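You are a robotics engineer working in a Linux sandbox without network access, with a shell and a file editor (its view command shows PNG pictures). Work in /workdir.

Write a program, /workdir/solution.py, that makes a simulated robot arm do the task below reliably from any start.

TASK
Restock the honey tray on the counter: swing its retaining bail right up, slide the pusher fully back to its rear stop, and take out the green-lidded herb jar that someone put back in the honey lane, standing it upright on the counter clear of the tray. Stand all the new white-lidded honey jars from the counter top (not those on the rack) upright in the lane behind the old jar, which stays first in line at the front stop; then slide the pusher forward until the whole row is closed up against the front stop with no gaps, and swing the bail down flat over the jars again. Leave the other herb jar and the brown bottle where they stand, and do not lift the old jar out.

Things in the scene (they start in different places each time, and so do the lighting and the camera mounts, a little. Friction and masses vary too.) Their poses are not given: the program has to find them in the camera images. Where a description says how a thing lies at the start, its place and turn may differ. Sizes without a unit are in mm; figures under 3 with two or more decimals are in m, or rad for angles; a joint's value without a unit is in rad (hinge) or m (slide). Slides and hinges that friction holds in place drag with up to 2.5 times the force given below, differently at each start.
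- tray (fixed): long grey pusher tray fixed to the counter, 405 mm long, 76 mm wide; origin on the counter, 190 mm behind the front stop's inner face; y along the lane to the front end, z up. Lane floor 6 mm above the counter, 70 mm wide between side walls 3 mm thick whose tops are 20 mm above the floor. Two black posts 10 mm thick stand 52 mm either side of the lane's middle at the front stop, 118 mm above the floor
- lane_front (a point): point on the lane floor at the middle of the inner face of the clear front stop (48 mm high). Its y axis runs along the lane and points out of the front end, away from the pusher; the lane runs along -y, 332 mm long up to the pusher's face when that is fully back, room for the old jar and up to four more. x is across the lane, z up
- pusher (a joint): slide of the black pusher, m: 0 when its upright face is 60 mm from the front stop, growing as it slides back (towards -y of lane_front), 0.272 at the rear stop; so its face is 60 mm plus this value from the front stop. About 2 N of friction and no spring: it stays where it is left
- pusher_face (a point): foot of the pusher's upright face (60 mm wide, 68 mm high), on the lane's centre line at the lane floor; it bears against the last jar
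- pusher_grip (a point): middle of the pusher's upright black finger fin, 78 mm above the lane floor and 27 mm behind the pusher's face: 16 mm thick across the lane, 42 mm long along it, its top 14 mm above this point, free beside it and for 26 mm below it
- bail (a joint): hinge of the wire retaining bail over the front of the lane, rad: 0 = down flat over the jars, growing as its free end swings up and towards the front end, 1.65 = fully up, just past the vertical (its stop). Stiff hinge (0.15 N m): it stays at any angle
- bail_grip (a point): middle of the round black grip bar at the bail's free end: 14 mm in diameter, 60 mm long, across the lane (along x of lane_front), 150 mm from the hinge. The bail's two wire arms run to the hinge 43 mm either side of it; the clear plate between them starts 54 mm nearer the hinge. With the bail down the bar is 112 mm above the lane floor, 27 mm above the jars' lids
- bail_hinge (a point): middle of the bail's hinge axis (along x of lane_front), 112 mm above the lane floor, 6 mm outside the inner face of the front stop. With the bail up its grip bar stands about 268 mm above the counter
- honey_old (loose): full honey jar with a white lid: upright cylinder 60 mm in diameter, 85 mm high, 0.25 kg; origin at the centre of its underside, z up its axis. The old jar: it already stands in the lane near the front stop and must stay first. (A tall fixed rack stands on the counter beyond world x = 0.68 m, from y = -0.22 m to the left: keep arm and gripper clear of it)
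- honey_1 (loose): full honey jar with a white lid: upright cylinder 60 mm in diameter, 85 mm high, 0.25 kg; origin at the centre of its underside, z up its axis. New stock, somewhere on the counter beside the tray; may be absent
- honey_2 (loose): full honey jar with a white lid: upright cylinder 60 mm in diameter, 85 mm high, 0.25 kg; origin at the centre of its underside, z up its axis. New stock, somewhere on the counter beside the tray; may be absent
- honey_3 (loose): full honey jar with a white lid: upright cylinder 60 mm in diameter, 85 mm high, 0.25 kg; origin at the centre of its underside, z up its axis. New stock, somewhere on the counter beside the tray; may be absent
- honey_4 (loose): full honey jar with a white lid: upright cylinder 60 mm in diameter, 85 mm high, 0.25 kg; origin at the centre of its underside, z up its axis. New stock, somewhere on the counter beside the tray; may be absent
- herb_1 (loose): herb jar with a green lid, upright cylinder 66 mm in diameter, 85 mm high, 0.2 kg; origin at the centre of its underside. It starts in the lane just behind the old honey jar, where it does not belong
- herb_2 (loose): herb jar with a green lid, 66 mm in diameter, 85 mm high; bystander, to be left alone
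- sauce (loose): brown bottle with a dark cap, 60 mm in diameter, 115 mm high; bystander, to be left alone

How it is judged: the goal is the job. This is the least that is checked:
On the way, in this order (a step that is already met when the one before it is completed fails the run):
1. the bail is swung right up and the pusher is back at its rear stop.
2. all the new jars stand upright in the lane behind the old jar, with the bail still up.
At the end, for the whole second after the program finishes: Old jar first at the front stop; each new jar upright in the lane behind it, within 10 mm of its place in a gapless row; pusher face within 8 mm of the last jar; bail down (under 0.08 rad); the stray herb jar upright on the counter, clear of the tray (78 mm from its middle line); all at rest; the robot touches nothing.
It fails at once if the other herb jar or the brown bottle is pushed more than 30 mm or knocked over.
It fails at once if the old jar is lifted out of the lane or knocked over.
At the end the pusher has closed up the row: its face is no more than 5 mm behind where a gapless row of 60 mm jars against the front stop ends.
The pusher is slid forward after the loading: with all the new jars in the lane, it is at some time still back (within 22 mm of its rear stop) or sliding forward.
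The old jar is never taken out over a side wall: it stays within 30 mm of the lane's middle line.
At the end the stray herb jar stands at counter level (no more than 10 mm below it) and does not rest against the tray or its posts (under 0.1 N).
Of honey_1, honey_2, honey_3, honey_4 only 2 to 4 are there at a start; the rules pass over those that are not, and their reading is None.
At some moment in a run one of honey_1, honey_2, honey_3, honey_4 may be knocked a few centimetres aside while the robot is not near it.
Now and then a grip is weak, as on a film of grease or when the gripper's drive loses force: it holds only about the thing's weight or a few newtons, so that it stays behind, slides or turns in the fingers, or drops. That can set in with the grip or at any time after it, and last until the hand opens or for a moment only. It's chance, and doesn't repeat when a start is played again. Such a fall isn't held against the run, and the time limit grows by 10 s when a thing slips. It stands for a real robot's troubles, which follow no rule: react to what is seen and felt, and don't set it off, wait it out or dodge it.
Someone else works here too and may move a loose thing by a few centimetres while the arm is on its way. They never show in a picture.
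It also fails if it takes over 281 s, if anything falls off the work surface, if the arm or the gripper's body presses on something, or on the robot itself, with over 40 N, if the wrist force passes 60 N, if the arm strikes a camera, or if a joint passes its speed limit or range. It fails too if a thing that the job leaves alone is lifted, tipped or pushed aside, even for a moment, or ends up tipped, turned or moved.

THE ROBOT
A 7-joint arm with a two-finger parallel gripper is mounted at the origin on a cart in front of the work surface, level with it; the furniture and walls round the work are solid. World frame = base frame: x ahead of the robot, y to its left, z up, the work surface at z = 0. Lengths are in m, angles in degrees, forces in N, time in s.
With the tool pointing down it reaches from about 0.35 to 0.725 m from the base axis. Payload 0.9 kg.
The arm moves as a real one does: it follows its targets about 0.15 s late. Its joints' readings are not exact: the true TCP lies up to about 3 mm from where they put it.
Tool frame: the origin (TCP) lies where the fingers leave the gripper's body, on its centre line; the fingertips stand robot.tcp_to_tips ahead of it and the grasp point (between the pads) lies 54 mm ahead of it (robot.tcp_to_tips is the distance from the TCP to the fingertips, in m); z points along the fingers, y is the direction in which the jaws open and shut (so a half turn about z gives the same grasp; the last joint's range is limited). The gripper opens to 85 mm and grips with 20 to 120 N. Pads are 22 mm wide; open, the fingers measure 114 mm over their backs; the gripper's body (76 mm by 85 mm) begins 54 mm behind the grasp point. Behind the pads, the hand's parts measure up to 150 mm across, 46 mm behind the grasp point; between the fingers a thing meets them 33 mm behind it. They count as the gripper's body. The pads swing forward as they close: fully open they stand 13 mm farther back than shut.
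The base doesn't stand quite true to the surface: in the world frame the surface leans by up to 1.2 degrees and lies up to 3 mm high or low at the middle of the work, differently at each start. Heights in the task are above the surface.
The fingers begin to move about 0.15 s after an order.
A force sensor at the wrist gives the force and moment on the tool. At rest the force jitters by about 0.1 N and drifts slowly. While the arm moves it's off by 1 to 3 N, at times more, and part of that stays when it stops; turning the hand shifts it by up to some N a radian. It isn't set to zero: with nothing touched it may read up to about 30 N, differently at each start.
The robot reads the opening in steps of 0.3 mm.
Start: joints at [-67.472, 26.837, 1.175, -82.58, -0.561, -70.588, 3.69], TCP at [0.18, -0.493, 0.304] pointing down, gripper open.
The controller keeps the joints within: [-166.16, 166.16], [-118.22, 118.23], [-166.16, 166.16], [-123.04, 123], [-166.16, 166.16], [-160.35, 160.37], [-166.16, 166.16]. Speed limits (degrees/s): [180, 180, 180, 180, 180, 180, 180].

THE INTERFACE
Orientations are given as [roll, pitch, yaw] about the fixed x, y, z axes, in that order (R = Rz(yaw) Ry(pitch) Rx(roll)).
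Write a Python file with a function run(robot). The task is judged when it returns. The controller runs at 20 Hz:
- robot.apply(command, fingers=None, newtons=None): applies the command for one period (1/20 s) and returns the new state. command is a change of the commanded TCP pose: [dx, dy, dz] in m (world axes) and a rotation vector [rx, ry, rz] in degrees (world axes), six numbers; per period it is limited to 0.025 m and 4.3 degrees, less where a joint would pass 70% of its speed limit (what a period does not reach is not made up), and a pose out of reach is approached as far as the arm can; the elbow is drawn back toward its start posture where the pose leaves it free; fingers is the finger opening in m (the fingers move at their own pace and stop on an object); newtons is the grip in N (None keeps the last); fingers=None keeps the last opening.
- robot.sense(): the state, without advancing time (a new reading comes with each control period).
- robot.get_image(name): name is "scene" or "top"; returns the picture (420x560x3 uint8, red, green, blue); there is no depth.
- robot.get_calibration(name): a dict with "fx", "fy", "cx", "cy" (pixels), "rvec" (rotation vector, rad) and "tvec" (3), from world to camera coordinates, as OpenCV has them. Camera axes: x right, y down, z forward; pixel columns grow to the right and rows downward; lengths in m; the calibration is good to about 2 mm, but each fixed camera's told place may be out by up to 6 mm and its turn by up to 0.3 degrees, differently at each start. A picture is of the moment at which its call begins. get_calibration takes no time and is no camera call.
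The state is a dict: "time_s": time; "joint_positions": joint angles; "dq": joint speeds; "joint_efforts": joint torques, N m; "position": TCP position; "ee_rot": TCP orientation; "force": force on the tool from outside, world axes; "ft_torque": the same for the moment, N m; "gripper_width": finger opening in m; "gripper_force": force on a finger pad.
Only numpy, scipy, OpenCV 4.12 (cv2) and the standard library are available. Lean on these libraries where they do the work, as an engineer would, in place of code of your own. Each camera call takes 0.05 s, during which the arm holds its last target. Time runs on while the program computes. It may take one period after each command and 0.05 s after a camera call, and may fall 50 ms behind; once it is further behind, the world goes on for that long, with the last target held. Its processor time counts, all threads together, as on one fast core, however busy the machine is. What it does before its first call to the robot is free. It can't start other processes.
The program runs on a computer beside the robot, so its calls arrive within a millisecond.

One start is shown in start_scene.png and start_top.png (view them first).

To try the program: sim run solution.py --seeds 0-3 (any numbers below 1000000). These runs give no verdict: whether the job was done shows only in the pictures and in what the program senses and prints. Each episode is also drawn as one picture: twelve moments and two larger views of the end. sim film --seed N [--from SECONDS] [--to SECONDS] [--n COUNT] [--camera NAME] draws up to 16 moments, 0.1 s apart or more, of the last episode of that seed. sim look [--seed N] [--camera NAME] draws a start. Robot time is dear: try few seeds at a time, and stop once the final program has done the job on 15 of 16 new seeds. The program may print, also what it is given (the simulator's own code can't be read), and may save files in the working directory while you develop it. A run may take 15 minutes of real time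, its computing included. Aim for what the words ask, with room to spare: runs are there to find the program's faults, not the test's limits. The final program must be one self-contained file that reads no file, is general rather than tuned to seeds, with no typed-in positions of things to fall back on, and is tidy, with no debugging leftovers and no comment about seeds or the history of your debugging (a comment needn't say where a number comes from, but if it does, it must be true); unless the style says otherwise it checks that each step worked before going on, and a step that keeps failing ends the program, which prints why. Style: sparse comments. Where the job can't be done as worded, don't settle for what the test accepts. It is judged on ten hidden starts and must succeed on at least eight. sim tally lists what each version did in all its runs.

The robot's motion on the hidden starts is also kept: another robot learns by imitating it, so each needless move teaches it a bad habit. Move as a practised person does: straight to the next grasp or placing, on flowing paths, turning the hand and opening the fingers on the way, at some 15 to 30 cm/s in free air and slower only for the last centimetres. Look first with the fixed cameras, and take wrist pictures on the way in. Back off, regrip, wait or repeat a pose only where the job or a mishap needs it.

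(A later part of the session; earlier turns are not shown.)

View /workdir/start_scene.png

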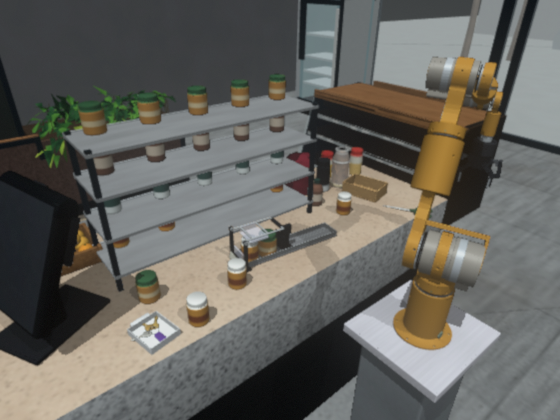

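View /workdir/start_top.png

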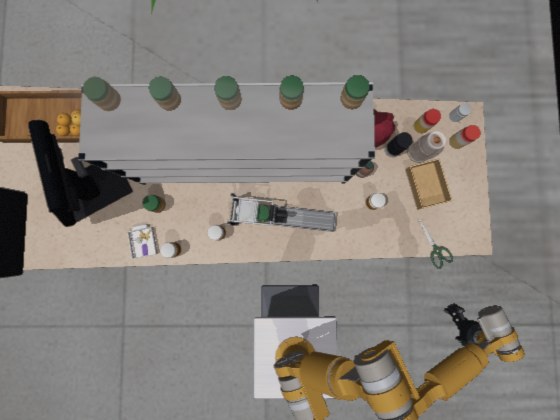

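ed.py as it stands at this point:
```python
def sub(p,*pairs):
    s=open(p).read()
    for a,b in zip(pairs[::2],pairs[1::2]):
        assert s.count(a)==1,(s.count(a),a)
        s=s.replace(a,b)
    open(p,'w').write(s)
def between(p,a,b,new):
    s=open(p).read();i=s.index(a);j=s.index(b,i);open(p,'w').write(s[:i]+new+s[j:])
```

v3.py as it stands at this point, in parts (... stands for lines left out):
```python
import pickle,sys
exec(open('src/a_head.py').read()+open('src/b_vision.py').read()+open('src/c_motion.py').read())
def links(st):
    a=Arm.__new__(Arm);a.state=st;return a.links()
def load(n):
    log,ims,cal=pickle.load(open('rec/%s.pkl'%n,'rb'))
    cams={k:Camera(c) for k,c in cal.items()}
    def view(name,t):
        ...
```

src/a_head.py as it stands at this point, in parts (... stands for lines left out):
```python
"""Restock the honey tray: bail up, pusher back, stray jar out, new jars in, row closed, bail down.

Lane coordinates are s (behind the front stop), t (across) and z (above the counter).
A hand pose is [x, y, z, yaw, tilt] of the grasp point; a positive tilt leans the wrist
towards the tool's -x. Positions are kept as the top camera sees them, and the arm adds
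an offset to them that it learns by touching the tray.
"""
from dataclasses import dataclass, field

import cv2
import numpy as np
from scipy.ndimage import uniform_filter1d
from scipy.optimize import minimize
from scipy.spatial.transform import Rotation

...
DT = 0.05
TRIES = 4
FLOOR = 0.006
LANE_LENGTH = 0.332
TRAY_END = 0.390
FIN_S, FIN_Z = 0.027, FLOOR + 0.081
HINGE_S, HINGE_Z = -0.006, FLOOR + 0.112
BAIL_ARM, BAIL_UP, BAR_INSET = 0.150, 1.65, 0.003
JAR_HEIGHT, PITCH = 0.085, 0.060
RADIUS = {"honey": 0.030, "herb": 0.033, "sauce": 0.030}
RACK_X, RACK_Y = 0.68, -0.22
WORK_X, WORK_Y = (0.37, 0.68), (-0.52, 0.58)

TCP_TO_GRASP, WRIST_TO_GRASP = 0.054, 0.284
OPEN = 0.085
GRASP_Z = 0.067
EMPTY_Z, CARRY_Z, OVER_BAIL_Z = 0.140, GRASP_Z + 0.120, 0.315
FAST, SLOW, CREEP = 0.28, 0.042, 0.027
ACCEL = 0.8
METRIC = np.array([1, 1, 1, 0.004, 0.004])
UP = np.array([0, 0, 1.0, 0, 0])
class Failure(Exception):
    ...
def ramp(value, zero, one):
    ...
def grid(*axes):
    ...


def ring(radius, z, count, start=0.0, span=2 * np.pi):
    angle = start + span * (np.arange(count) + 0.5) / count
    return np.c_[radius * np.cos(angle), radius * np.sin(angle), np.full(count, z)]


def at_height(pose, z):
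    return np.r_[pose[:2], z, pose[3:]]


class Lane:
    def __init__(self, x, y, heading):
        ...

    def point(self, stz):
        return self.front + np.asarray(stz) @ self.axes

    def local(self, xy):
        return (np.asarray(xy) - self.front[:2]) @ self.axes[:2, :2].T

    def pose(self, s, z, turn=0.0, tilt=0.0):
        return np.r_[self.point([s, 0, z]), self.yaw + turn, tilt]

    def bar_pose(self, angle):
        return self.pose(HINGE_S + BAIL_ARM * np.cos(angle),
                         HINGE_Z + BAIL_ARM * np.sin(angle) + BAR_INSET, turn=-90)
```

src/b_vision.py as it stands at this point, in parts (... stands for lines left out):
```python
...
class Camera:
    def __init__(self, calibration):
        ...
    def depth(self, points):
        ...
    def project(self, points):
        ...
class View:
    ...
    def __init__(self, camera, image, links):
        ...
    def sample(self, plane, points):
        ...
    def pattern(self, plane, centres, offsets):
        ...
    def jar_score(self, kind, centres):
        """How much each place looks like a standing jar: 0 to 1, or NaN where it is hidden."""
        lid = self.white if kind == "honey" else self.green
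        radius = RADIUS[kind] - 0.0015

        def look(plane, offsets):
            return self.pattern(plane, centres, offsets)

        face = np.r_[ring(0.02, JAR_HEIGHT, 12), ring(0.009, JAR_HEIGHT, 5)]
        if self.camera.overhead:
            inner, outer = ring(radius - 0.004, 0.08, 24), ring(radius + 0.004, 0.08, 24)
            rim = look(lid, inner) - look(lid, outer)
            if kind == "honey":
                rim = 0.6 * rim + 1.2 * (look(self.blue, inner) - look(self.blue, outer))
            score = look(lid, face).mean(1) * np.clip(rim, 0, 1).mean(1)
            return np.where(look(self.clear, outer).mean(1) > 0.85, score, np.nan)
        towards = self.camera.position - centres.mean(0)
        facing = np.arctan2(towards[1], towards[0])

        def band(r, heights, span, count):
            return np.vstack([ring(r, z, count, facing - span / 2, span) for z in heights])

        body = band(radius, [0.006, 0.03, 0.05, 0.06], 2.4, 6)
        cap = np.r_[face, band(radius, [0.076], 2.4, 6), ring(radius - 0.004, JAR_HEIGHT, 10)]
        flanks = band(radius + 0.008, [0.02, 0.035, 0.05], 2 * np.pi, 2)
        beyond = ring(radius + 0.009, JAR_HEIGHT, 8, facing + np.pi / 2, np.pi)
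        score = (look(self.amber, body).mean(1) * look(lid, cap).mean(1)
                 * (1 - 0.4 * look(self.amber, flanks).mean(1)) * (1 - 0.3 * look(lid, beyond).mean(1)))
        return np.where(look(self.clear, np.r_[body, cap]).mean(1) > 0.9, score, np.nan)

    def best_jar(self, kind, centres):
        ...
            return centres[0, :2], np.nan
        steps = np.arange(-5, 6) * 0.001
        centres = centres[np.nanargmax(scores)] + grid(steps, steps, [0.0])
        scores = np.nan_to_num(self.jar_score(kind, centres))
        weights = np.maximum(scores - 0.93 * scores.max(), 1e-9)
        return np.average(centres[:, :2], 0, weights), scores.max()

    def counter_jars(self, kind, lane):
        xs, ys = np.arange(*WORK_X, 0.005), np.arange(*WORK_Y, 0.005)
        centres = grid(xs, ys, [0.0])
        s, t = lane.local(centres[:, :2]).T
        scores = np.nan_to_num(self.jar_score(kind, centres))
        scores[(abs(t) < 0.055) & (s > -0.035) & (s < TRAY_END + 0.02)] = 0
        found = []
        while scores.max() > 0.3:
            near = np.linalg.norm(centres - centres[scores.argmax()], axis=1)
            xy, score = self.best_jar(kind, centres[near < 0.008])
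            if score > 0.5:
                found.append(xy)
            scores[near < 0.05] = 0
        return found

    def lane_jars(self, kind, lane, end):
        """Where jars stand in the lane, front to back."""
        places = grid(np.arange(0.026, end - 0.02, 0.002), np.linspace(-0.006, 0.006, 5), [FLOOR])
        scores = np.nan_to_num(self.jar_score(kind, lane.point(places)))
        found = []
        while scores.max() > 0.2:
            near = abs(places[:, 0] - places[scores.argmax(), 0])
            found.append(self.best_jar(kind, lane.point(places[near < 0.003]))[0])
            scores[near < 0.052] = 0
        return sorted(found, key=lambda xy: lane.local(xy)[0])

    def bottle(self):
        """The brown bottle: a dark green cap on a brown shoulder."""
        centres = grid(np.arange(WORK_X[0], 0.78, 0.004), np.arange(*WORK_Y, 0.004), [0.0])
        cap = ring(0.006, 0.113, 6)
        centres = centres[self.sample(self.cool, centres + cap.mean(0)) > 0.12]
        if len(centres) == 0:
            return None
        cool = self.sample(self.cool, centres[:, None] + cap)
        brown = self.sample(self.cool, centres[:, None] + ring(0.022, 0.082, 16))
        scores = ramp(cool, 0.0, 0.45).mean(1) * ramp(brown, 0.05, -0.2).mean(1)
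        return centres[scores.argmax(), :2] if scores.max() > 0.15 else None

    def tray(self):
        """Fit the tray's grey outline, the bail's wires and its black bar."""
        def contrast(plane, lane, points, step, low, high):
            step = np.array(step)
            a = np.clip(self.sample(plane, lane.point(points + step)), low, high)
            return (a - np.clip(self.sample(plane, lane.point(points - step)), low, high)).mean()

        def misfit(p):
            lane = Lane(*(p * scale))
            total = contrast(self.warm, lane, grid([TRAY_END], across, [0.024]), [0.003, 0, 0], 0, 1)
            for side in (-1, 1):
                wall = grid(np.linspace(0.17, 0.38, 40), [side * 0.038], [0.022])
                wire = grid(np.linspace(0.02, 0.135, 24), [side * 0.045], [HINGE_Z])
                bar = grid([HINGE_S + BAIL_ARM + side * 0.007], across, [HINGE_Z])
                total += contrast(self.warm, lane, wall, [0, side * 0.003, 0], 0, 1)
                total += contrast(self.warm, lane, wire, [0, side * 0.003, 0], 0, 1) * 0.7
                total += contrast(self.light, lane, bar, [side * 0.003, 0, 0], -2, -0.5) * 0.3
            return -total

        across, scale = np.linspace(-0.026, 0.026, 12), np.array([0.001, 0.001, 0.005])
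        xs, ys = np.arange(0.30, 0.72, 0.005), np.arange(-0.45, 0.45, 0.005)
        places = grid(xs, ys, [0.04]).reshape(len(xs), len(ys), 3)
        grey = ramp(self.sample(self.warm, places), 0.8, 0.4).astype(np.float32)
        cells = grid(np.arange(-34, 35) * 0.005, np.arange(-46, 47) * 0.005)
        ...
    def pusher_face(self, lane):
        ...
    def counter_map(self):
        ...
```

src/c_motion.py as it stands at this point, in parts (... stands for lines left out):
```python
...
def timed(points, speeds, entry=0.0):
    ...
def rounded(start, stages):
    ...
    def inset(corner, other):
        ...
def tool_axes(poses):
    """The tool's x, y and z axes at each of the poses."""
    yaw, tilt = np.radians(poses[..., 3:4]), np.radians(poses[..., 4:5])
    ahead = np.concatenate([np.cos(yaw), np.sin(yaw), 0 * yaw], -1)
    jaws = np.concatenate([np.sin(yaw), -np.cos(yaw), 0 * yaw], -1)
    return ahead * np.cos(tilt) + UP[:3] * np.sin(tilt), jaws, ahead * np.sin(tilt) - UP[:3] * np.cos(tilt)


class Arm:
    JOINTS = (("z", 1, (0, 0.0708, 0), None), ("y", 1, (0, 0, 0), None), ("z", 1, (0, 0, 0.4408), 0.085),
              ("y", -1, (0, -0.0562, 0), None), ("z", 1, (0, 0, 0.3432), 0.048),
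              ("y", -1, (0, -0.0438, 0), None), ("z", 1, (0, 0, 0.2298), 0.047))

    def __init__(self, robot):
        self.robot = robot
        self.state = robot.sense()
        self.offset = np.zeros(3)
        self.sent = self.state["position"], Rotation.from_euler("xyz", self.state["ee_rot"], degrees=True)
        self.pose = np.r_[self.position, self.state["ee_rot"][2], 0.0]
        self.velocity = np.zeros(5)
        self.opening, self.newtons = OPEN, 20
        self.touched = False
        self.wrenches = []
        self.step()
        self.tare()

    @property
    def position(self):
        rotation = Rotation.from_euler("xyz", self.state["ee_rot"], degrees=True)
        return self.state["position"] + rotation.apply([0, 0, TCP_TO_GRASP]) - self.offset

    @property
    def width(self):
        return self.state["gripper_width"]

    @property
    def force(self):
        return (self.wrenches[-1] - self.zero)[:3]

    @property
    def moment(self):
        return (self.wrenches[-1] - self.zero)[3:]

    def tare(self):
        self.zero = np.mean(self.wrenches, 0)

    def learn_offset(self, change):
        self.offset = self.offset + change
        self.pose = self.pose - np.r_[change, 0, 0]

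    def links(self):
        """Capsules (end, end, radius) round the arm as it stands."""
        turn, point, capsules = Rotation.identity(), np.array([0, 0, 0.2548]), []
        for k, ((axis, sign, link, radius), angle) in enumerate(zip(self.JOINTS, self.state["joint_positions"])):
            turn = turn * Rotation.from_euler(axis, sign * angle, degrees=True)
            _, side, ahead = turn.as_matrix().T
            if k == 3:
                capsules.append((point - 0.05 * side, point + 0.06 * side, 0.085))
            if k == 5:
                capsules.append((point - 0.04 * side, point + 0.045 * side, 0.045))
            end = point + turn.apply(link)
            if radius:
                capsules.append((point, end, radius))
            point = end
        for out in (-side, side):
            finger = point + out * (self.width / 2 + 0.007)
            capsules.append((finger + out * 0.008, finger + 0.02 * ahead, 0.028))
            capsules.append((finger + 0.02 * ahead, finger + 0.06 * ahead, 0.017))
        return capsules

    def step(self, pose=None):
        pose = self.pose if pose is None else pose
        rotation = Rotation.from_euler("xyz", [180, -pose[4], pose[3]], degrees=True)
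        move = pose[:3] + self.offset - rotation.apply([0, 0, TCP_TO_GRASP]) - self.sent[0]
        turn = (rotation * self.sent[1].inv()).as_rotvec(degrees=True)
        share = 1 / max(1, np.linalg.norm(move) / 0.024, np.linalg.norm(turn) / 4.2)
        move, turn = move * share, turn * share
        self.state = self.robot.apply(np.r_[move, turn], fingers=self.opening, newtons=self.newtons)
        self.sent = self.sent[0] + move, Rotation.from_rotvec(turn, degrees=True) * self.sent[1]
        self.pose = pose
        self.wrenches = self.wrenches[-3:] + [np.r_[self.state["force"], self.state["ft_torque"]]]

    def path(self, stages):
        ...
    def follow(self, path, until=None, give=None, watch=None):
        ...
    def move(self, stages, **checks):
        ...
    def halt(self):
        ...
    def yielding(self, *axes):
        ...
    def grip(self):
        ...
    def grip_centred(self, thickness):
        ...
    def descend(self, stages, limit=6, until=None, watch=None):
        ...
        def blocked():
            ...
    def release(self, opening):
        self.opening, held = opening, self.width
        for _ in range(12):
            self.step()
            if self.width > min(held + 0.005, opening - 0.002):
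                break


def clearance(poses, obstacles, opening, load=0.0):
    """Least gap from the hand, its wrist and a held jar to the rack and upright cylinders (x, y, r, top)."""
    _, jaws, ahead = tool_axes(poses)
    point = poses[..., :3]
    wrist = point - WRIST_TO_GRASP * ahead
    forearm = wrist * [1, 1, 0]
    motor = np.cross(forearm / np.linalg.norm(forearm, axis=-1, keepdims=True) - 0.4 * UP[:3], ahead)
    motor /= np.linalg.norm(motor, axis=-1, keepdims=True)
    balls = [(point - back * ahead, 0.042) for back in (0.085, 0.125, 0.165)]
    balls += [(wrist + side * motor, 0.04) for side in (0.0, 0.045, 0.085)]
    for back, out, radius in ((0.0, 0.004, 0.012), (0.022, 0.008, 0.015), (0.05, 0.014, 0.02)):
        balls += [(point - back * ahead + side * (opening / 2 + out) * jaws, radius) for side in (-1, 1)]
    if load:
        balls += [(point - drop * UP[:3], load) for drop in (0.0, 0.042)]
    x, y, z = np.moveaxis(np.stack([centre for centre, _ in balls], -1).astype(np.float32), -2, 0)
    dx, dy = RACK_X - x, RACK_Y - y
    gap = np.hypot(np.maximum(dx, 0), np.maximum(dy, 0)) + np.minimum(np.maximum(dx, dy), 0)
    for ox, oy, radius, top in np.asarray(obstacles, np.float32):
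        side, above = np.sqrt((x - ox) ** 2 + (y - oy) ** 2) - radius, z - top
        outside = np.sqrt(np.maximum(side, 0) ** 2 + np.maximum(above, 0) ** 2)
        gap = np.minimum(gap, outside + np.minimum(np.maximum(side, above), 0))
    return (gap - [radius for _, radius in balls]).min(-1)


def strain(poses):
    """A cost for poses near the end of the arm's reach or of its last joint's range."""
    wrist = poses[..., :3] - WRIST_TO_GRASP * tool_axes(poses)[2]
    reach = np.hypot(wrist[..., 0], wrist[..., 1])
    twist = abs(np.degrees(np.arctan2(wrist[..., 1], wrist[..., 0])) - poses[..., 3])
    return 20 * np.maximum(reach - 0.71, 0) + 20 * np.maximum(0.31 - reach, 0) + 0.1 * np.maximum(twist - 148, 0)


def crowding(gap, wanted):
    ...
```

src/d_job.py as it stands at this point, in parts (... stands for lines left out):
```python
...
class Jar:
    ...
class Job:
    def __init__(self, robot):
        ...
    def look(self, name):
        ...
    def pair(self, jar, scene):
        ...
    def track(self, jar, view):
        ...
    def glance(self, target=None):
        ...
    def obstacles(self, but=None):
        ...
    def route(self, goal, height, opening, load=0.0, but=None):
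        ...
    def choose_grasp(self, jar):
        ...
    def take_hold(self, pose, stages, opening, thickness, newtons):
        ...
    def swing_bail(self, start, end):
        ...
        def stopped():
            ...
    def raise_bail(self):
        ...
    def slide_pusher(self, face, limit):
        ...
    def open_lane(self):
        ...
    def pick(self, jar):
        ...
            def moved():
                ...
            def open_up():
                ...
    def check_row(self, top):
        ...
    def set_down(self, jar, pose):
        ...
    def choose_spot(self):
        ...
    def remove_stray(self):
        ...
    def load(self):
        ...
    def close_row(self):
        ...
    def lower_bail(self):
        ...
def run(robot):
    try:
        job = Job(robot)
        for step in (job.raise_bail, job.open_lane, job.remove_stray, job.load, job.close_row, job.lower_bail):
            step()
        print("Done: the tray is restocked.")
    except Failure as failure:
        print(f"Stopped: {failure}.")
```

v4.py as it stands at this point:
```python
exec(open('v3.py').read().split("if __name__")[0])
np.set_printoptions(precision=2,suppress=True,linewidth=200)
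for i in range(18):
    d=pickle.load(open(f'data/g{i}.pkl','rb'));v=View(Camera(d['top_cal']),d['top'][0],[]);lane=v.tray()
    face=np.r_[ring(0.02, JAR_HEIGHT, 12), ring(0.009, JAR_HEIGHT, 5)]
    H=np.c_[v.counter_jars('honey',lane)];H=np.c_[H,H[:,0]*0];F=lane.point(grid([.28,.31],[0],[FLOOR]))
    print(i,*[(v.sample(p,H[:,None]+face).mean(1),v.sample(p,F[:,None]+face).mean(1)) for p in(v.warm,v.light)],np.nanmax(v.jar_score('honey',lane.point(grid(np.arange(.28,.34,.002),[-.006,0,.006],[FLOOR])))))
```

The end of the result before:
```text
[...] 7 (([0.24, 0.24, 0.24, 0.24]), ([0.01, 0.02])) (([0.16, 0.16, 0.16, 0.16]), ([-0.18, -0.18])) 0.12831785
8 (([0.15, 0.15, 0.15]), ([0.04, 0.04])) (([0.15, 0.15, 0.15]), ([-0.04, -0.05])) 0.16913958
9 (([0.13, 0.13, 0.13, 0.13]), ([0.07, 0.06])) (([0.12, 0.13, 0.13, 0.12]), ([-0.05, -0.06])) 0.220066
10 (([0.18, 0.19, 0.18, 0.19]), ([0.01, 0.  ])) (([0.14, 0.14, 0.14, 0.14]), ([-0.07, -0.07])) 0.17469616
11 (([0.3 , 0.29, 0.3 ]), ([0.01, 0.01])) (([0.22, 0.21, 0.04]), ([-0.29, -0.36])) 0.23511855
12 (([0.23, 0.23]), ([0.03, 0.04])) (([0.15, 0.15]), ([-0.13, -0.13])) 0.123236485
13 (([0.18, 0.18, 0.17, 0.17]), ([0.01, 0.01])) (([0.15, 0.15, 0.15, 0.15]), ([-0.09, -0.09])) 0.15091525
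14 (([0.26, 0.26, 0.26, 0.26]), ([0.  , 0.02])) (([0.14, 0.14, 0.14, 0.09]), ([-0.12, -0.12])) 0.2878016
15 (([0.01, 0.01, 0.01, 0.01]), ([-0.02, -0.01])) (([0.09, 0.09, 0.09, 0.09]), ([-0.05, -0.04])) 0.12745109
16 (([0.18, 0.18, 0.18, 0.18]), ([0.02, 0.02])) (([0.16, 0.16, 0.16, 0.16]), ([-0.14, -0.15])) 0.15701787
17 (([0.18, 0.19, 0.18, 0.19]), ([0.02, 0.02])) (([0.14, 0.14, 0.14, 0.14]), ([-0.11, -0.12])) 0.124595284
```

```bash
cd /workdir; python3 - <<'E'
from ed import *
p='src/a_head.py'
sub(p,'from dataclasses import dataclass, field\n','from collections import Counter\nfrom dataclasses import dataclass\n',
'TRIES = 4','TRIES = 5',
'''def at_height''','''def direction(degrees):
    return np.stack([np.cos(np.radians(degrees)), np.sin(np.radians(degrees))], -1)


def at_height''',
'''    def pose(self, s''','''    def distance(self, xy):
        """How far places are from the stretch of the middle line that the tray covers."""
        s, t = np.moveaxis(self.local(xy), -1, 0)
        return np.hypot(s - np.clip(s, 0.02, TRAY_END - 0.04), t)

    def pose(self, s''',
'WORK_X, WORK_Y = (0.37, 0.68), (-0.52, 0.58)','WORK_X, WORK_Y = (0.36, 0.72), (-0.56, 0.60)',
'TCP_TO_GRASP, WRIST_TO_GRASP = 0.054, 0.284','TCP_TO_GRASP, WRIST_TO_GRASP, SHOULDER_Z = 0.054, 0.284, 0.2548')
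p='src/b_vision.py'
between(p,'            inner, outer = ring','        towards =','''            inner, edge, outer = (ring(radius + step, 0.08, 24, np.pi / 4) for step in (-0.004, 0.002, 0.004))
            rim = look(lid, inner) - look(lid, outer)
            if kind == "honey":
                dimmer = look(self.blue, inner) - np.minimum(look(self.blue, edge), look(self.blue, outer))
                rim = 0.6 * rim + 1.5 * dimmer
            quarters = np.clip(rim, 0, 1).reshape(-1, 4, 6).mean(2)
            score = look(lid, face).mean(1) * quarters.prod(1) ** 0.25
            return np.where(look(self.clear, outer).mean(1) > 0.85, score, np.nan)
''')
between(p,'    def counter_jars','    def bottle','''    def counter_jars(self, kind, lane):
        centres = grid(np.arange(*WORK_X, 0.005), np.arange(*WORK_Y, 0.005), [0.0])
        scores = np.nan_to_num(self.jar_score(kind, centres))
        scores[lane.distance(centres[:, :2]) < 0.055] = 0
        found = []
        while scores.max() > 0.3:
            near = np.linalg.norm(centres - centres[scores.argmax()], axis=1)
            xy, score = self.best_jar(kind, centres[near < 0.008])
            if score > 0.55:
                found.append(xy)
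            scores[near < 0.05] = 0
        return found

    def lane_jars(self, kind, lane, start, end):
        """Where jars stand with their centres between start and end of the lane, front to back."""
        places = grid(np.arange(start, end, 0.002), np.linspace(-0.008, 0.008, 5), [FLOOR])
        scores = np.nan_to_num(self.jar_score(kind, lane.point(places)))
        found = []
        while scores.max() > LID_IN_LANE:
            near = abs(places[:, 0] - places[scores.argmax(), 0])
            found.append(self.best_jar(kind, lane.point(places[near < 0.003]))[0])
            scores[near < 0.052] = 0
        return sorted(found, key=lambda xy: lane.local(xy)[0])

    def fallen_jar(self, kind, earlier):
        """A jar on its side where an earlier view had none: (middle, heading of its lid) or None."""
        amber = self.amber * self.clear
        fresh = amber * (1 - cv2.dilate(earlier.amber * earlier.clear, np.ones((3, 3))))
        centres = grid(np.arange(*WORK_X, 0.006), np.arange(*WORK_Y, 0.006), [0.045])
        patch = self.pattern(fresh, centres, np.r_[ring(0.024, 0, 16), ring(0.012, 0, 8)]).mean(1)
        if patch.max() < 0.25:
            return None
        steps = np.arange(-12, 13) * 0.002
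        centres = centres[patch.argmax()] + grid(steps, steps, [0.0])
        lid = self.white * (0.6 + 0.4 * ramp(self.light, -0.1, 0.1)) if kind == "honey" else self.green
        sides = np.linspace(-1, 1, 5) * (RADIUS[kind] - 0.005)
        body, cap = grid([-0.038, -0.028, -0.01, 0.01, 0.021], sides, [0]), grid([0.031, 0.038], sides * 0.85, [0])
        margin = np.r_[grid([-0.048], sides, [0]), grid([-0.035, -0.01, 0.018], sides[::4] * 1.4, [0])]
        best = (0,)
        for heading in range(0, 360, 4):
            turn = Rotation.from_euler("z", heading, degrees=True).apply
            scores = (self.pattern(amber, centres, turn(body)).mean(1) * self.pattern(lid, centres, turn(cap)).mean(1)
                      * (1 - self.pattern(amber, centres, turn(margin)).mean(1)))
            best = max(best, (scores.max(), heading, scores.argmax()))
        return (centres[best[2], :2], best[1]) if best[0] > 0.12 else None

    def bar_contrast(self, lane, angles, bias):
        """How much darker than its surroundings the bail's bar would be at each of the angles."""
        def darkness(turn, arm):
            s, z = HINGE_S + arm * np.cos(angles + turn), HINGE_Z + arm * np.sin(angles + turn)
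            points = lane.point(np.c_[s, 0 * s, z])[:, None] + np.linspace(-0.024, 0.024, 9)[:, None] * lane.across
            return -np.clip(self.sample(self.light, points + np.r_[bias, 0]), -2, -0.3).mean(1)

        around = [darkness(turn, BAIL_ARM + out) for turn, out in ((-0.1, 0), (0.1, 0), (0, -0.015), (0, 0.015))]
        return darkness(0, BAIL_ARM) - np.mean(around, 0)

''')
sub('src/a_head.py','RACK_X, RACK_Y','LID_IN_LANE = 0.25\nRACK_X, RACK_Y')
p='src/c_motion.py'
sub(p,'np.array([0, 0, 0.2548])','SHOULDER_Z * UP[:3]','point + 0.06 * side, 0.085','point + 0.05 * side, 0.078',
'''    def learn_offset''','''    def resync(self):
        """Pick up the thread again if the controller has not been able to follow every command."""
        rotation = Rotation.from_euler("xyz", self.state["ee_rot"], degrees=True)
        strayed = np.linalg.norm(self.state["position"] - self.sent[0]) > 0.004
        if strayed or (rotation * self.sent[1].inv()).magnitude() > 0.02:
            self.sent = self.state["position"], rotation

    def learn_offset''',
'''    @property
    def moment(self):
        return (self.wrenches[-1] - self.zero)[3:]

''','',
'(self.wrenches[-1] - self.zero)[:3]','self.forces[-1] - self.zero','np.mean(self.wrenches, 0)','np.mean(self.forces, 0)','self.wrenches = []','self.forces = []',
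'self.wrenches = self.wrenches[-3:] + [np.r_[self.state["force"], self.state["ft_torque"]]]','self.forces = self.forces[-3:] + [self.state["force"]]',
'def clearance(poses, obstacles, opening, load=0.0):','def clearance(poses, obstacles, rack, opening, load=0.0):',
'RACK_X - x, RACK_Y - y','rack[0] - x, rack[1] - y',
'''    motor = np.cross(forearm / np.linalg.norm(forearm, axis=-1, keepdims=True) - 0.4 * UP[:3], ahead)
''','''    forearm = forearm / np.linalg.norm(forearm, axis=-1, keepdims=True) - 0.4 * UP[:3]
    motor = np.cross(forearm, ahead)
''',
'for side in (0.0, 0.045, 0.085)]\n','for side in (0.0, 0.045, 0.085)]\n    balls += [(wrist + 0.045 * motor - back * forearm, 0.04) for back in (0.07, 0.14)]\n',
'reach = np.hypot(wrist[..., 0], wrist[..., 1])','reach = np.linalg.norm(wrist - SHOULDER_Z * UP[:3], axis=-1)',
'''    return 20 * np.maximum(reach - 0.71, 0) + 20 * np.maximum(0.31 - reach, 0) + 0.1 * np.maximum(twist - 148, 0)''',
'''    twist += 0.5 * abs(poses[..., 4])
    return 20 * np.maximum(reach - 0.735, 0) + 40 * np.maximum(0.405 - reach, 0) + 0.1 * np.maximum(twist - 148, 0)''')
E
cat > src/d_job.py <<'E'
# ---------------------------------------------------------------- the job

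@dataclass(eq=False)
class Jar:
    kind: str
    xy: np.ndarray
    base: float = 0.0
    heading: float = 0.0
    missing: bool = False


class Job:
    def __init__(self, robot):
        self.robot = robot
        self.cameras = {name: Camera(robot.get_calibration(name)) for name in ("top", "scene")}
        self.arm = Arm(robot)
        top, scene = self.look("top"), self.look("scene")
        self.first_view = top
        self.lane = top.tray()
        self.spots, self.room, self.edge = top.counter_map()
        self.bottle = top.bottle()
        self.bystanders = [Jar("herb", xy) for xy in top.counter_jars("herb", self.lane)]
        self.stock, self.pairs = [], []
        steps = np.arange(-9, 10) * 0.004
        for xy in top.counter_jars("honey", self.lane):
            seen, score = scene.best_jar("honey", np.r_[xy, 0] + grid(steps, steps, [0.0]))
            if not score < 0.1:
                self.stock.append(Jar("honey", xy))
            if score > 0.7:
                self.pairs.append((xy, seen - xy))
        self.face = top.pusher_face(self.lane)
        if not self.stock or self.face is None:
            raise Failure("the new jars or the pusher are not to be seen")
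        self.total = len(self.stock) + 1
        self.row, self.stray, self.fallen = [], None, None
        self.bail = 0.0
        self.bail_at = self.pusher_at = None
        self.glances = 0

    # Keeping track of things

    def look(self, name):
        return View(self.cameras[name], self.robot.get_image(name), self.arm.links())

    def scene_bias(self, xy):
        """Where the scene camera puts a place, relative to where the top camera does."""
        if not self.pairs:
            return np.zeros(2)
        places, biases = map(np.array, zip(*self.pairs))
        return np.average(biases, 0, 1 / (((places - xy) ** 2).sum(1) + 1e-4))

    def track(self, jar, view):
        overhead = view.camera.overhead
        bias, tolerance = (0, 0.003) if overhead else (self.scene_bias(jar.xy), 0.01)
        centre = np.r_[jar.xy + bias, jar.base]
        xy, score = view.best_jar(jar.kind, centre[None])
        if not (score > 0.55 and np.linalg.norm(xy - centre[:2]) < tolerance):
            jar.missing |= overhead and score < 0.2
            steps = np.arange(-16, 17) * 0.005
            centres = centre + grid(steps, steps, [0.0])
            if not jar.base:
                centres = centres[self.lane.distance(centres[:, :2] - bias) > 0.06]
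            for other in self.stock + self.bystanders:
                if other is not jar:
                    centres = centres[np.linalg.norm(centres[:, :2] - bias - other.xy, axis=1) > 0.05]
            xy, score = view.best_jar(jar.kind, centres)
        if score > 0.6 and (overhead or np.linalg.norm(xy - centre[:2]) > tolerance):
            if np.linalg.norm(xy - centre[:2]) > 0.004: note("moved", overhead, jar.xy, xy - centre[:2], score)
            jar.xy, jar.missing = xy - bias, False

    def track_row(self, top):
        """Update the last jar in the lane; False if its place is in plain view and it has gone."""
        lane = self.lane
        start = self.row[-2] + PITCH - 0.008 if len(self.row) > 1 else 0.024
        found = top.lane_jars("honey", lane, min(start, self.row[-1] - 0.01), self.face - 0.024)
        places = [lane.local(xy)[0] for xy in found]
        if places and places[-1] > self.row[-1] - 0.04:
            if abs(places[-1] - self.row[-1]) > 0.001: note("row", self.row, places)
            self.row[-1] = places[-1]
            return True
        stretch = lane.point(grid(np.arange(self.row[-1] - 0.04, self.face, 0.01), [-0.03, 0.03], [0.09]))
        return top.sample(top.clear, stretch).min() < 0.9

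    def glance(self, name=None):
        self.glances += 1
        view = self.look(name or ("scene" if self.glances % 2 and self.pairs else "top"))
        for jar in self.stock:
            self.track(jar, view)
        if view.camera.overhead and self.stray:
            self.track(self.stray, view)
        return view

    def survey(self):
        """After a mishap: draw the arm out of the way and find everything afresh."""
        arm, lane = self.arm, self.lane
        bearing = np.clip(np.degrees(np.arctan2(arm.pose[1], arm.pose[0])), -35, 35)
        aside = np.r_[0.31 * direction(bearing), 0.29, np.clip(arm.pose[3], bearing - 90, bearing + 90), 0]
        arm.newtons = 20
        arm.move(self.route(aside, aside[2], arm.opening))
        arm.settle()
        arm.resync()
        top, scene = self.look("top"), self.look("scene")
        if self.bail_at != "up":
            angles = np.linspace(0, BAIL_UP, 100)
            contrast = top.bar_contrast(lane, angles, [0, 0])
            self.bail = angles[np.argmax(contrast + scene.bar_contrast(lane, angles, self.scene_bias(lane.front[:2])))]
            note("survey bail", self.bail)
            return
        if self.pusher_at != "back":
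            self.face = top.pusher_face(lane) or self.face
        self.stock = [Jar("honey", xy) for xy in top.counter_jars("honey", lane)]
        self.read_lane(top)
        self.fallen = None
        for kind, lacking in (("herb", not self.stray), ("honey", len(self.stock) + len(self.row) < self.total)):
            found = top.fallen_jar(kind, self.first_view) if lacking and not self.fallen else None
            if found:
                self.fallen = Jar(kind, found[0], FLOOR * (lane.distance(found[0]) < 0.05), found[1])
        note("survey", self.face, self.row, [j.xy for j in self.stock], self.stray, self.fallen)

    def read_lane(self, top):
        lane = self.lane
        herbs = [Jar("herb", xy, FLOOR) for xy in top.lane_jars("herb", lane, 0.08, self.face - 0.024)]
        if not herbs:
            herbs = [Jar("herb", xy) for xy in top.counter_jars("herb", lane)
                     if all(np.linalg.norm(xy - other.xy) > 0.055 for other in self.bystanders)]
        self.stray = herbs[0] if herbs else None
        self.row = [lane.local(xy)[0] for xy in top.lane_jars("honey", lane, 0.024, self.face - 0.024)]
        if not self.row or self.row[0] > 0.084:
            self.row.insert(0, PITCH / 2)

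    # Planning

    def gaps(self, poses, opening, load=0.0, but=None, above=0.0):
        """Clearance of the hand at each pose from everything that stands higher than `above`."""
        jars = [jar for jar in self.stock + self.bystanders + [self.stray] if jar and jar is not but]
        things = [[*jar.xy, RADIUS[jar.kind], jar.base + JAR_HEIGHT] for jar in jars]
        if self.bottle is not None:
            things.append([*self.bottle, RADIUS["sauce"], 0.115])
        parts = [(s, 0, 0.03, FLOOR + JAR_HEIGHT) for s in self.row] + [(self.face + 0.02, 0, 0.03, 0.098)]
        parts += [(HINGE_S, t, 0.008, 0.126) for t in (-0.052, 0.052)]
        parts += [(HINGE_S + arm * np.cos(self.bail), t, 0.013, HINGE_Z + arm * np.sin(self.bail) + 0.008)
                  for arm, t in grid([0.09, BAIL_ARM], [-0.034, 0, 0.034])]
        if poses[..., 2].min() < 0.05 and not (but and but.base):
            parts += [(s, 0, 0.04, 0.026) for s in np.linspace(0.02, TRAY_END - 0.03, 9)]
        things += [[*self.lane.point([s, t, 0])[:2], radius, top] for s, t, radius, top in parts]
        rack = np.array([RACK_X, RACK_Y]) - self.arm.offset[:2]
        return clearance(poses, [thing for thing in things if thing[3] > above], rack, opening, load)

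    def route(self, goal, height, opening, load=0.0, but=None):
        """Stages up from where the hand is, past the bail and the rack, to `height` above the goal."""
        arm, lane = self.arm, self.lane
        start = arm.pose + arm.velocity * np.linalg.norm(arm.velocity * METRIC) / ACCEL * 0.7
        at_bar = np.linalg.norm(start[:3] - lane.bar_pose(self.bail)[:3]) < 0.04
        start = at_height(start, max(start[2] + 0.045 * at_bar, CARRY_Z if load else EMPTY_Z))
        end = at_height(goal, height)
        straight = np.linspace(start, end, 4)
        routes = [straight]
        for inward, lift, pace in grid([0, 0.03, 0.06], [0, 0.05, 0.12, 0.2], [0, -0.3, 0.3])[1:]:
            poses = straight.copy()
            poses[1:3, 0] -= inward
            poses[1:3, 2] = np.minimum(poses[1:3, 2] + lift, OVER_BAIL_Z + 0.05 * bool(load))
            poses[1:3, 3:] += pace * (end - start)[3:]
            routes.append(poses)
        s0, s1 = lane.local(start[:2])[0], lane.local(end[:2])[0]
        if min(s0, s1) < 0.03 < max(s0, s1) and self.bail_at == "up":
            for t, half, turn in grid([-0.16, -0.135, -0.11, 0.11, 0.135, 0.16], [0.03, 0.06], [0, 40, 80]):
                gate = lane.point(grid(-0.012 + np.sign(s1 - s0) * np.array([-half, half]), [t], [height]))
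                way = np.r_[0, np.cumsum(np.linalg.norm(np.diff([start[:3], *gate, end[:3]], axis=0), axis=1))]
                poses = start + np.outer(way / way[-1], end - start)
                poses[1:3, :3] = gate
                if turn:
                    poses[1:3, 3] = lane.yaw - turn
                routes.append(poses)
        routes = np.array(routes)
        u = np.linspace(0, 1, 6, endpoint=False)[:, None, None, None]
        samples = routes[:, :-1] * (1 - u) + routes[:, 1:] * u
        gaps = self.gaps(samples, opening, load, but, above=0.1)
        tight = crowding(gaps, 0.03)
        cost = np.linalg.norm(np.diff(routes, axis=1) * METRIC, axis=2).sum(1)
        cost += 1.5 * tight.max((0, 2)) + tight.mean((0, 2)) + strain(samples).max((0, 2))
        if load:
            cost += 4 * np.maximum(self.edge + 0.03 - routes[:, 1:3, 0].min(1), 0)
            cost += 2 * np.maximum(routes[..., 2].max(1) - start[2], 0)
        best = cost.argmin()
        note("route", best, gaps[:, best].min(), cost[best])
        return [(pose, FAST) for pose in (routes[best] if best else (start, end))]

    def choose_grasp(self, jar):
        """(cost, pose, opening) of the grasp with room to spare that needs least turning to face the lane."""
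        options = grid([0], [0]) if jar.base else grid(np.arange(-140, 61, 10), [0, 10, 18, 26])
        poses = np.c_[np.tile([*jar.xy, jar.base + GRASP_Z], (len(options), 1)), options + [self.lane.yaw, 0]]
        way_in = poses + np.array([0, 0.05, 0.12])[:, None, None] * UP
        effort = abs(options) @ [0.002, 0.008] + strain(way_in).max(0)
        choices = []
        for opening, risk in ((OPEN, 0), (2 * RADIUS[jar.kind] + 0.016, 0.15)):
            cost = effort + risk + 1.5 * crowding(self.gaps(way_in, opening, but=jar).min(0), 0.025)
            choices.append((cost.min(), poses[cost.argmin()], opening))
        return min(choices, key=lambda choice: choice[0])

    def free_spots(self, but):
        """Places on the counter where a jar fits, and a cost for how cramped each is."""
        others = [jar.xy for jar in self.stock + [self.stray] if jar and jar is not but]
        room = np.min([self.room] + [np.linalg.norm(self.spots - xy, axis=1) - 0.07 for xy in others], 0)
        off_tray = self.lane.distance(self.spots)
        fits = (room > 0.04) & (off_tray > 0.105)
        if not fits.any():
            raise Failure("there is no free place on the counter")
        return self.spots[fits], (2 * crowding(room, 0.085) + 5 * crowding(off_tray, 0.135))[fits]

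    def choose_spot(self, jar):
        """The pose in which to stand the held jar on the counter, beside the tray if there is room."""
        spots, cost = self.free_spots(jar)
        s, t = self.lane.local(spots).T
        cost += np.linalg.norm(spots - self.arm.pose[:2], axis=1) + 5 * np.maximum(0.07 - s, 0) + (abs(t) < 0.1)
        k, turn = grid(np.argsort(cost)[:60], [0, 30, 60, 90]).T
        poses = np.c_[spots[k], np.full(len(k), GRASP_Z), self.lane.yaw - turn, np.full(len(k), self.arm.pose[4])]
        cost = cost[k] + 0.001 * turn + strain(poses) + crowding(self.gaps(poses, OPEN, RADIUS[jar.kind], jar), 0.03)
        return poses[cost.argmin()]

    def righting(self, jar, middles, headings):
        """Poses (grasp, ..., set down) that stand a lying jar up where it is, and their cost."""
        options = []
        for sign in (1, -1):
            yaw = (headings + 90 * (1 + sign) + 180) % 360 - 180
            grasp = np.c_[middles + 0.03 * direction(headings), 0 * yaw + RADIUS[jar.kind] + 0.003, yaw, 0 * yaw + 50 * sign]
            stand = np.c_[middles, 0 * yaw + JAR_HEIGHT - 0.012, yaw, 0 * yaw - 40 * sign]
            poses = np.array([grasp, grasp + 0.05 * UP, grasp + 0.12 * UP, (grasp + stand) / 2 + 0.10 * UP,
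                              stand + 0.07 * UP, stand])
            wrist_y = (poses[..., :3] - WRIST_TO_GRASP * tool_axes(poses)[2])[..., 1]
            cost = 1.5 * crowding(self.gaps(poses, OPEN), 0.025) + strain(poses) + 10 * np.maximum(abs(wrist_y) - 0.48, 0)
            options.append((poses, cost.max(0) + 0.0005 * abs(yaw - self.arm.pose[3])))
        (a, cost_a), (b, cost_b) = options
        return np.where((cost_a < cost_b)[:, None], a, b), np.minimum(cost_a, cost_b)

    # Handling

    def reach(self, pose, opening, slow_from, speed=SLOW, but=None, watch=None):
        """Go to above a pose, setting the fingers on the way, and come down to it."""
        arm = self.arm
        stages = self.route(pose, max(EMPTY_Z, pose[2] + slow_from + 0.018), max(opening, arm.opening), but=but)
        clear_at = stages[0][0][2] - 0.025

        def set_fingers():
            if arm.position[2] > clear_at:
                arm.opening = opening

        return arm.descend(stages + [(pose + slow_from * UP, FAST), (pose, speed)], until=set_fingers, watch=watch)

    def pick(self, jar):
        arm = self.arm
        arm.newtons = 20
        for _ in range(TRIES):
            aim = jar.xy
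            _, pose, opening = self.choose_grasp(jar)
            note("grasp", pose, opening, _)

            def upset():
                self.glance()
                return jar.missing or np.linalg.norm(jar.xy - aim) > 0.004

            arrived = self.reach(pose, opening, 0.042, but=jar, watch=upset)
            if arrived or (arm.touched and arm.position[2] < pose[2] + 0.008):
                arm.opening = 0.0
                arm.step()
                row_sound = self.track_row(self.look("top"))
                arm.grip()
                note("picked", arm.width, arm.force, row_sound)
                if row_sound and abs(arm.width - 2 * RADIUS[jar.kind]) < 0.003:
                    return True
                arm.release(opening)
                return False
            note("cut", arm.touched, jar.missing, arm.force)
            if arm.touched or jar.missing:
                return False
        return False

    def carry(self, jar, pose, watch=None):
        """Take the held jar to a pose until it is felt to stand: 'down', 'lost', 'blocked' or 'changed'."""
        arm = self.arm
        thinnest = 2 * RADIUS[jar.kind] - 0.006
        stages = self.route(pose, CARRY_Z, arm.width, RADIUS[jar.kind], jar)
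        stages += [(pose + 0.042 * UP, FAST), (pose + 0.012 * UP, SLOW), (pose - 0.025 * UP, CREEP)]
        ended = arm.descend(stages, until=lambda: arm.width < thinnest, watch=watch)
        note("carry", arm.touched, arm.position - pose[:3], arm.force, arm.width)
        if arm.width < thinnest:
            return "lost"
        if arm.touched and np.linalg.norm(arm.position - pose[:3]) > 0.04:
            return "blocked"
        return "down" if arm.touched or ended else "changed"

    def lost(self, jar):
        """After a slip: True if the jar only stayed behind and can be taken again at once."""
        arm = self.arm
        arm.opening = OPEN
        stayed = np.linalg.norm(arm.position[:2] - jar.xy) < 0.008 and arm.position[2] < GRASP_Z + 0.085
        print(f"The {jar.kind} jar slipped out of the fingers.")
        return stayed

    def set_aside(self, jar):
        pose = self.choose_spot(jar)
        outcome = self.carry(jar, pose)
        if outcome == "blocked":
            raise Failure(f"the {jar.kind} jar cannot be put down")
        if outcome == "lost":
            return self.lost(jar)
        jar.xy, jar.base = pose[:2], 0.0
        self.arm.release(OPEN)
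        return True

    def swing_bail(self, end):
        """Swing the bail until its stop is felt."""
        arm, lane = self.arm, self.lane
        pose = lane.bar_pose(self.bail)
        arm.newtons = 20
        if not self.reach(pose, 0.042, 0.03):
            return False
        if end == 0 and self.bail_at == "up" and not self.row_sound(self.glance("top")):
            self.pusher_at = None
            return False
        gripped = arm.grip_centred(0.014)
        if gripped and self.bail == 0 and self.bail_at is None and not self.row:
            arm.learn_offset(lane.back * ((arm.position - pose[:3]) @ lane.back))
        way = 1 if end else -1
        angles = np.linspace(self.bail, end + way * 0.08, 120)
        arc = np.array([lane.bar_pose(angle) for angle in angles])
        speeds = np.where(way * (end - angles[1:]) > 0.08, 0.18, CREEP)

        def along(turn):
            return np.array([np.cos(self.bail + turn), 0, np.sin(self.bail + turn)]) @ lane.axes

        def stopped():
            s, _, z = lane.axes @ (arm.position - lane.front)
            self.bail = np.arctan2(z - HINGE_Z - BAR_INSET, s - HINGE_S)
            return arm.width < 0.01 or arm.force @ along(-way * np.pi / 2) > (9 if abs(self.bail - end) < 0.12 else 22)

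        felt = gripped and not arm.follow(timed(arc + arm.pose - arc[0], speeds), stopped,
                                          lambda: arm.yielding(lane.across, along(0)))
        done = felt and arm.width > 0.01 and abs(self.bail - end) < 0.12
        note("bail", done, self.bail, arm.force, arm.width, arm.offset)
        arm.halt()
        arm.release(0.036)
        self.bail_at = ("up" if end else "down") if done else "between"
        if done:
            self.bail = end
        return done

    def slide_pusher(self, earliest, latest, limit):
        """Slide the pusher until it is felt to stop, which is expected between two places of its face."""
        arm, lane = self.arm, self.lane
        pose = lane.pose(self.face + FIN_S, FIN_Z)
        arm.newtons = 20 + limit / 4
        if not self.reach(pose, 0.046, 0.03):
            return False
        gripped = arm.grip_centred(0.016)
        if gripped and self.pusher_at is None:
            arm.learn_offset(lane.across * ((arm.position - pose[:3]) @ lane.across))
        way = 1 if latest == LANE_LENGTH else -1
        travel = np.r_[lane.back, 0, 0] * way
        start = arm.pose
        stages = [(start + travel * max(way * (earliest - self.face) - 0.012, 0), 0.17),
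                  (start + travel * (way * (latest - self.face) + 0.02), CREEP)]
        felt = gripped and not arm.move(stages, until=lambda: arm.width < 0.011 or arm.force @ travel[:3] < -limit,
                                        give=lambda: arm.yielding(lane.across, UP[:3]))
        self.face += (arm.position - start[:3]) @ lane.back
        done = felt and arm.width > 0.011 and min(way * (self.face - earliest), 0.01) > -0.008
        note("pusher", done, self.face, arm.force, arm.width, arm.offset)
        self.pusher_at = "between"
        arm.halt()
        arm.opening = 0.046
        return done

    def row_sound(self, top):
        """Whether the picture agrees that the row stands closed up and the stray jar stands clear."""
        lane = self.lane
        scores = [top.best_jar("honey", lane.point(grid([s], [-0.005, 0.005], [FLOOR])))[1] for s in self.row[1:]]
        face = top.pusher_face(lane)
        note("sound", np.array(scores), face, self.stray)
        open_end = face is not None and face > PITCH * len(self.row) + 0.008
        return not (open_end or any(score < 0.1 for score in scores) or self.stray_in_the_way())

    def stray_in_the_way(self):
        return self.stray is not None and (self.stray.missing or self.lane.distance(self.stray.xy) < 0.088)

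    # Steps: each returns whether it went as planned

    def raise_bail(self):
        if not self.swing_bail(BAIL_UP):
            return False
        self.face = self.look("top").pusher_face(self.lane) or self.face
        return True

    def lower_bail(self):
        if not self.swing_bail(0):
            return False
        self.arm.move([(self.arm.pose + 0.07 * UP, FAST)])
        return True

    def pull_pusher_back(self):
        done = self.slide_pusher(LANE_LENGTH, LANE_LENGTH, 14)
        if done:
            self.face, self.pusher_at = LANE_LENGTH, "back"
            if not self.row:
                self.read_lane(self.glance("top"))
                note("lane", self.row, self.stray)
        self.arm.release(0.046)
        return done and self.stray is not None

    def close_row(self):
        most = max(self.total - len(self.stock), len(self.row))
        done = self.slide_pusher(PITCH * most, PITCH * len(self.row), 24)
        if done:
            self.row = list(PITCH * (np.arange(max(round(self.face / PITCH), 1)) + 0.5))
            self.face, self.pusher_at = PITCH * len(self.row), "closed"
        self.arm.release(0.04)
        return done

    def remove_stray(self):
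        return self.pick(self.stray) and self.set_aside(self.stray)

    def lane_room(self):
        return LANE_LENGTH - self.row[-1] - 1.5 * PITCH

    def load_jar(self):
        arm, lane = self.arm, self.lane
        jar = min(self.stock, key=lambda jar: self.choose_grasp(jar)[0] + np.linalg.norm(jar.xy - arm.pose[:2]))
        if not self.pick(jar):
            return False
        outcome = "changed"
        while outcome == "changed" and self.lane_room() > 0.008:
            last = self.row[-1]
            entry = last + PITCH + min(0.011, self.lane_room() / 2)

            def row_moved():
                if lane.distance(arm.position[:2]) > 0.1:
                    self.track_row(self.look("top"))
                return abs(self.row[-1] - last) > 0.005

            outcome = self.carry(jar, lane.pose(entry, FLOOR + GRASP_Z, tilt=arm.pose[4]), row_moved)
        if outcome == "lost":
            return self.lost(jar)
        if outcome != "down":
            self.set_aside(jar)
            return False
        self.stock.remove(jar)
        # A full lane has little to spare, so each jar is slid up to leave room for those to come.
        wanted = LANE_LENGTH - PITCH / 2 - len(self.stock) * PITCH - 0.028
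        wanted = max(wanted, PITCH * (len(self.row) + 0.5) + 0.002)
        if self.stock and entry - wanted > 0.003:
            ahead = arm.pose + 0.0035 * UP
            stages = [(ahead, 0.05), (ahead - np.r_[lane.back, 0, 0] * (entry - wanted), 0.04)]
            if not arm.move(stages, until=lambda: arm.force @ lane.back > 10):
                arm.halt()
        arm.release(0.076)
        self.row.append(lane.local(arm.position[:2])[0])
        for k in range(len(self.row) - 2, -1, -1):
            self.row[k] = min(self.row[k], self.row[k + 1] - PITCH)
        return True

    def take_fallen(self, pose):
        arm = self.arm
        arm.newtons = 40
        if not self.reach(pose, OPEN, 0.06, CREEP, but=self.fallen):
            if arm.position[2] > pose[2] + 0.045:
                return False
            arm.move([(arm.pose + 0.007 * UP, SLOW)])
        arm.grip()
        note("fallen grip", arm.width, arm.position - pose[:3])
        if abs(arm.width - 2 * RADIUS[self.fallen.kind]) < 0.005:
            return True
        arm.release(OPEN)
        return False

    def right_fallen(self):
        """Stand a fallen jar up where it lies or, if there is no room for that, lay it where there is."""
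        arm, jar = self.arm, self.fallen
        poses, cost = self.righting(jar, jar.xy[None], np.array([jar.heading]))
        note("righting", poses[0], cost)
        if cost[0] < 0.5 and self.lane.distance(jar.xy) > 0.085 and jar.xy[0] > self.edge + 0.04:
            poses = poses[:, 0]
            if self.take_fallen(poses[0]):
                stages = [(pose, 0.2) for pose in poses[2:5]]
                stages += [(poses[5] + 0.03 * UP, 0.2), (poses[5] - 0.025 * UP, CREEP)]
                arm.descend(stages, until=lambda: arm.width < 0.05)
                note("stood", arm.position - poses[5, :3], arm.width)
                arm.release(OPEN)
            return False
        yaws = (jar.heading + np.array([0, 180]) + 180) % 360 - 180
        lift = np.tile([*jar.xy, RADIUS[jar.kind] + 0.003 + 0.01 * bool(jar.base), 0, 0], (2, 1))
        lift[:, 3] = yaws
        spots, cramped = self.free_spots(jar)
        k, heading = grid(np.argsort(cramped + 0.3 * np.linalg.norm(spots - jar.xy, axis=1))[:80:2],
                          np.arange(0, 360, 30)).T
        cost = self.righting(jar, spots[k], heading)[1] + cramped[k] + 0.3 * np.linalg.norm(spots[k] - jar.xy, axis=1)
        turn = (heading - jar.heading + 180) % 360 - 180
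        lay = np.array([np.c_[spots[k], 0 * k + RADIUS[jar.kind] + 0.003, yaw + turn, 0 * k] for yaw in yaws])
        cost = cost + strain(lay) + strain(lift)[:, None] + 0.001 * (abs(turn) + abs(yaws[:, None] - arm.pose[3]))
        side, best = np.unravel_index(cost.argmin(), cost.shape)
        note("lay", lift[side], lay[side, best], cost.min())
        if self.take_fallen(lift[side]):
            self.carry(jar, lay[side, best])
            arm.release(OPEN)
        return False

    def next_step(self):
        unsorted = self.fallen or self.stock or self.stray_in_the_way()
        if not unsorted and self.pusher_at == "closed":
            return None if self.bail_at == "down" else self.lower_bail
        if self.bail_at != "up":
            return self.raise_bail
        if not unsorted:
            return self.close_row
        if self.pusher_at != "back":
            return self.pull_pusher_back
        if self.fallen:
            return self.right_fallen
        if self.stray_in_the_way():
            return self.remove_stray
        return self.load_jar if self.lane_room() > 0.008 else self.close_row

    def work(self):
        tries = Counter()
        while step := self.next_step():
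            key = step.__name__, len(self.stock)
            tries[key] += 1
            if tries[key] > TRIES:
                raise Failure(f"the step '{step.__name__}' keeps failing")
            note("STEP", key)
            if not step():
                self.survey()
        if len(self.row) < self.total or self.stray is None:
            raise Failure("the tray is closed, but a jar was lost on the way")


def run(robot):
    try:
        Job(robot).work()
        print("The tray is restocked.")
    except Failure as failure:
        print(f"Stopped: {failure}.")
E
python3 - <<'E'
from ed import *
sub('src/c_motion.py','    def resync','''    def settle(self):
        for _ in range(5):
            self.step()
        self.tare()

    def resync''')
E
cat > v4.py <<'E'
exec(open('v3.py').read().split("if __name__")[0])
np.set_printoptions(precision=2,suppress=True,linewidth=200)
for i in range(18):
    d=pickle.load(open(f'data/g{i}.pkl','rb'));v=View(Camera(d['top_cal']),d['top'][0],[]);lane=v.tray();w=View(Camera(d['scene_cal']),d['scene'][0],[])
    st=np.arange(-9,10)*.004;H=v.counter_jars('honey',lane)
    b=np.mean([w.best_jar('honey',np.r_[x,0]+grid(st,st,[0]))[0]-x for x in H],0);A=np.linspace(0,1.65,100)
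    print(i,np.array([v.best_jar('honey',np.r_[x,0][None])[1] for x in H]),np.array([v.best_jar('herb',np.r_[x,0][None])[1] for x in v.counter_jars('herb',lane)]),np.nanmax(v.jar_score('honey',lane.point(grid(np.arange(.27,.31,.002),[-.006,0,.006],[FLOOR])))),v.bottle(),A[np.argmax(v.bar_contrast(lane,A,[0,0])+w.bar_contrast(lane,A,b))])
np.set_printoptions(precision=3)
for n,T in(('53908',(12.6,15.4,21.8,29.7,45.1,99)),('40893',(13.2,30.3,37.7)),('94678',(13.3,29.8,44.8)),('60734',(12.6,20.6,21.5))):
    view,lane=load(n)
    for t in T:
        v=view('top',t);J=v.lane_jars('honey',lane,.024,.308)
        print(n,t,[(round(lane.local(x)[0],3),round(v.best_jar('honey',np.r_[x,FLOOR][None])[1],2)) for x in J],v.pusher_face(lane),v.fallen_jar('honey',view('top',0)))
E
python3 v4.py | sed 's/np.float..//g'
```

```text
0 [0.97 0.94 0.97 0.94] [0.97] 0.09243258 [ 0.73 -0.3 ] 0.016666666666666666
1 [0.96 0.93 0.95 0.93] [0.97] 0.16019696 [ 0.72 -0.32] 0.03333333333333333
2 [0.99 0.98 0.98 0.99] [0.96] 0.17734508 [ 0.7 -0.3] 0.016666666666666666
3 [0.95 0.93 0.93 0.95] [0.92] 0.101848446 [ 0.74 -0.33] 0.0
4 [0.92 0.91 0.93] [0.96] 0.093406364 [ 0.7  -0.35] 0.03333333333333333
5 [0.93 0.93 0.83] [0.92] 0.122005984 [ 0.68 -0.31] 0.0
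6 [0.9  0.92 0.93] [0.78] 0.1097398 [ 0.71 -0.31] 0.0
7 [0.96 0.94 0.93 0.96] [0.94] 0.0975759 [ 0.74 -0.32] 0.016666666666666666
8 [0.93 0.96 0.95] [0.96] 0.11026047 [ 0.7  -0.37] 0.0
9 [0.94 0.95 0.87 0.93] [0.94] 0.099458225 [ 0.7 -0.3] 0.0
10 [0.93 0.92 0.9  0.91] [0.74] 0.14948784 [ 0.72 -0.32] 0.016666666666666666
11 [0.99 0.97 0.96] [0.96] 0.20421419 [ 0.72 -0.3 ] 0.0
12 [0.94 0.91] [0.94] 0.09931003 [ 0.73 -0.3 ] 0.0
13 [0.95 0.97 0.94 0.93] [0.77] 0.122188196 [ 0.74 -0.34] 0.0
14 [0.95 0.96 0.92 0.83] [0.97] 0.07608892 [ 0.72 -0.35] 0.0
15 [0.88 0.91 0.88 0.85] [0.6] 0.07635238 [ 0.72 -0.3 ] 0.03333333333333333
16 [0.97 0.97 0.94 0.95] [0.76] 0.12250625 [ 0.72 -0.28] 0.03333333333333333
17 [0.95 0.93 0.94 0.95] [0.95] 0.08917016 [ 0.72 -0.33] 0.0
53908 12.6 [((0.036), (0.57))] None None
53908 15.4 [] 0.3250972376830879 None
53908 21.8 [((0.036), (0.58))] 0.32528672680211856 None
53908 29.7 [((0.035), (0.56)), ((0.095), (0.4))] 0.324960300607739 None
53908 45.1 [((0.035), (0.56)), ((0.096), (0.48)), ((0.159), (0.46)), ((0.222), (0.52)), ((0.297), (0.49))] None None
53908 99 [((0.271), (0.79))] 0.29577203719357575 None
40893 13.2 [((0.037), (0.74)), ((0.159), (0.36))] None None
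40893 30.3 [((0.037), (0.74)), ((0.098), (0.7))] 0.325750823255817 None
40893 37.7 [((0.037), (0.74)), ((0.098), (0.77)), ((0.159), (0.6))] 0.32738384181657104 None
94678 13.3 [((0.029), (0.51))] None None
94678 29.8 [((0.029), (0.51)), ((0.095), (0.87))] 0.33042492798636586 None
94678 44.8 [((0.029), (0.5)), ((0.095), (0.88)), ((0.16), (0.83)), ((0.222), (0.87))] 0.33073075454727824 None
60734 12.6 [((0.032), (0.8))] None None
60734 20.6 [((0.033), (0.8))] 0.3271864435388862 None
60734 21.5 [((0.032), (0.79))] 0.3271942195206936 None
```

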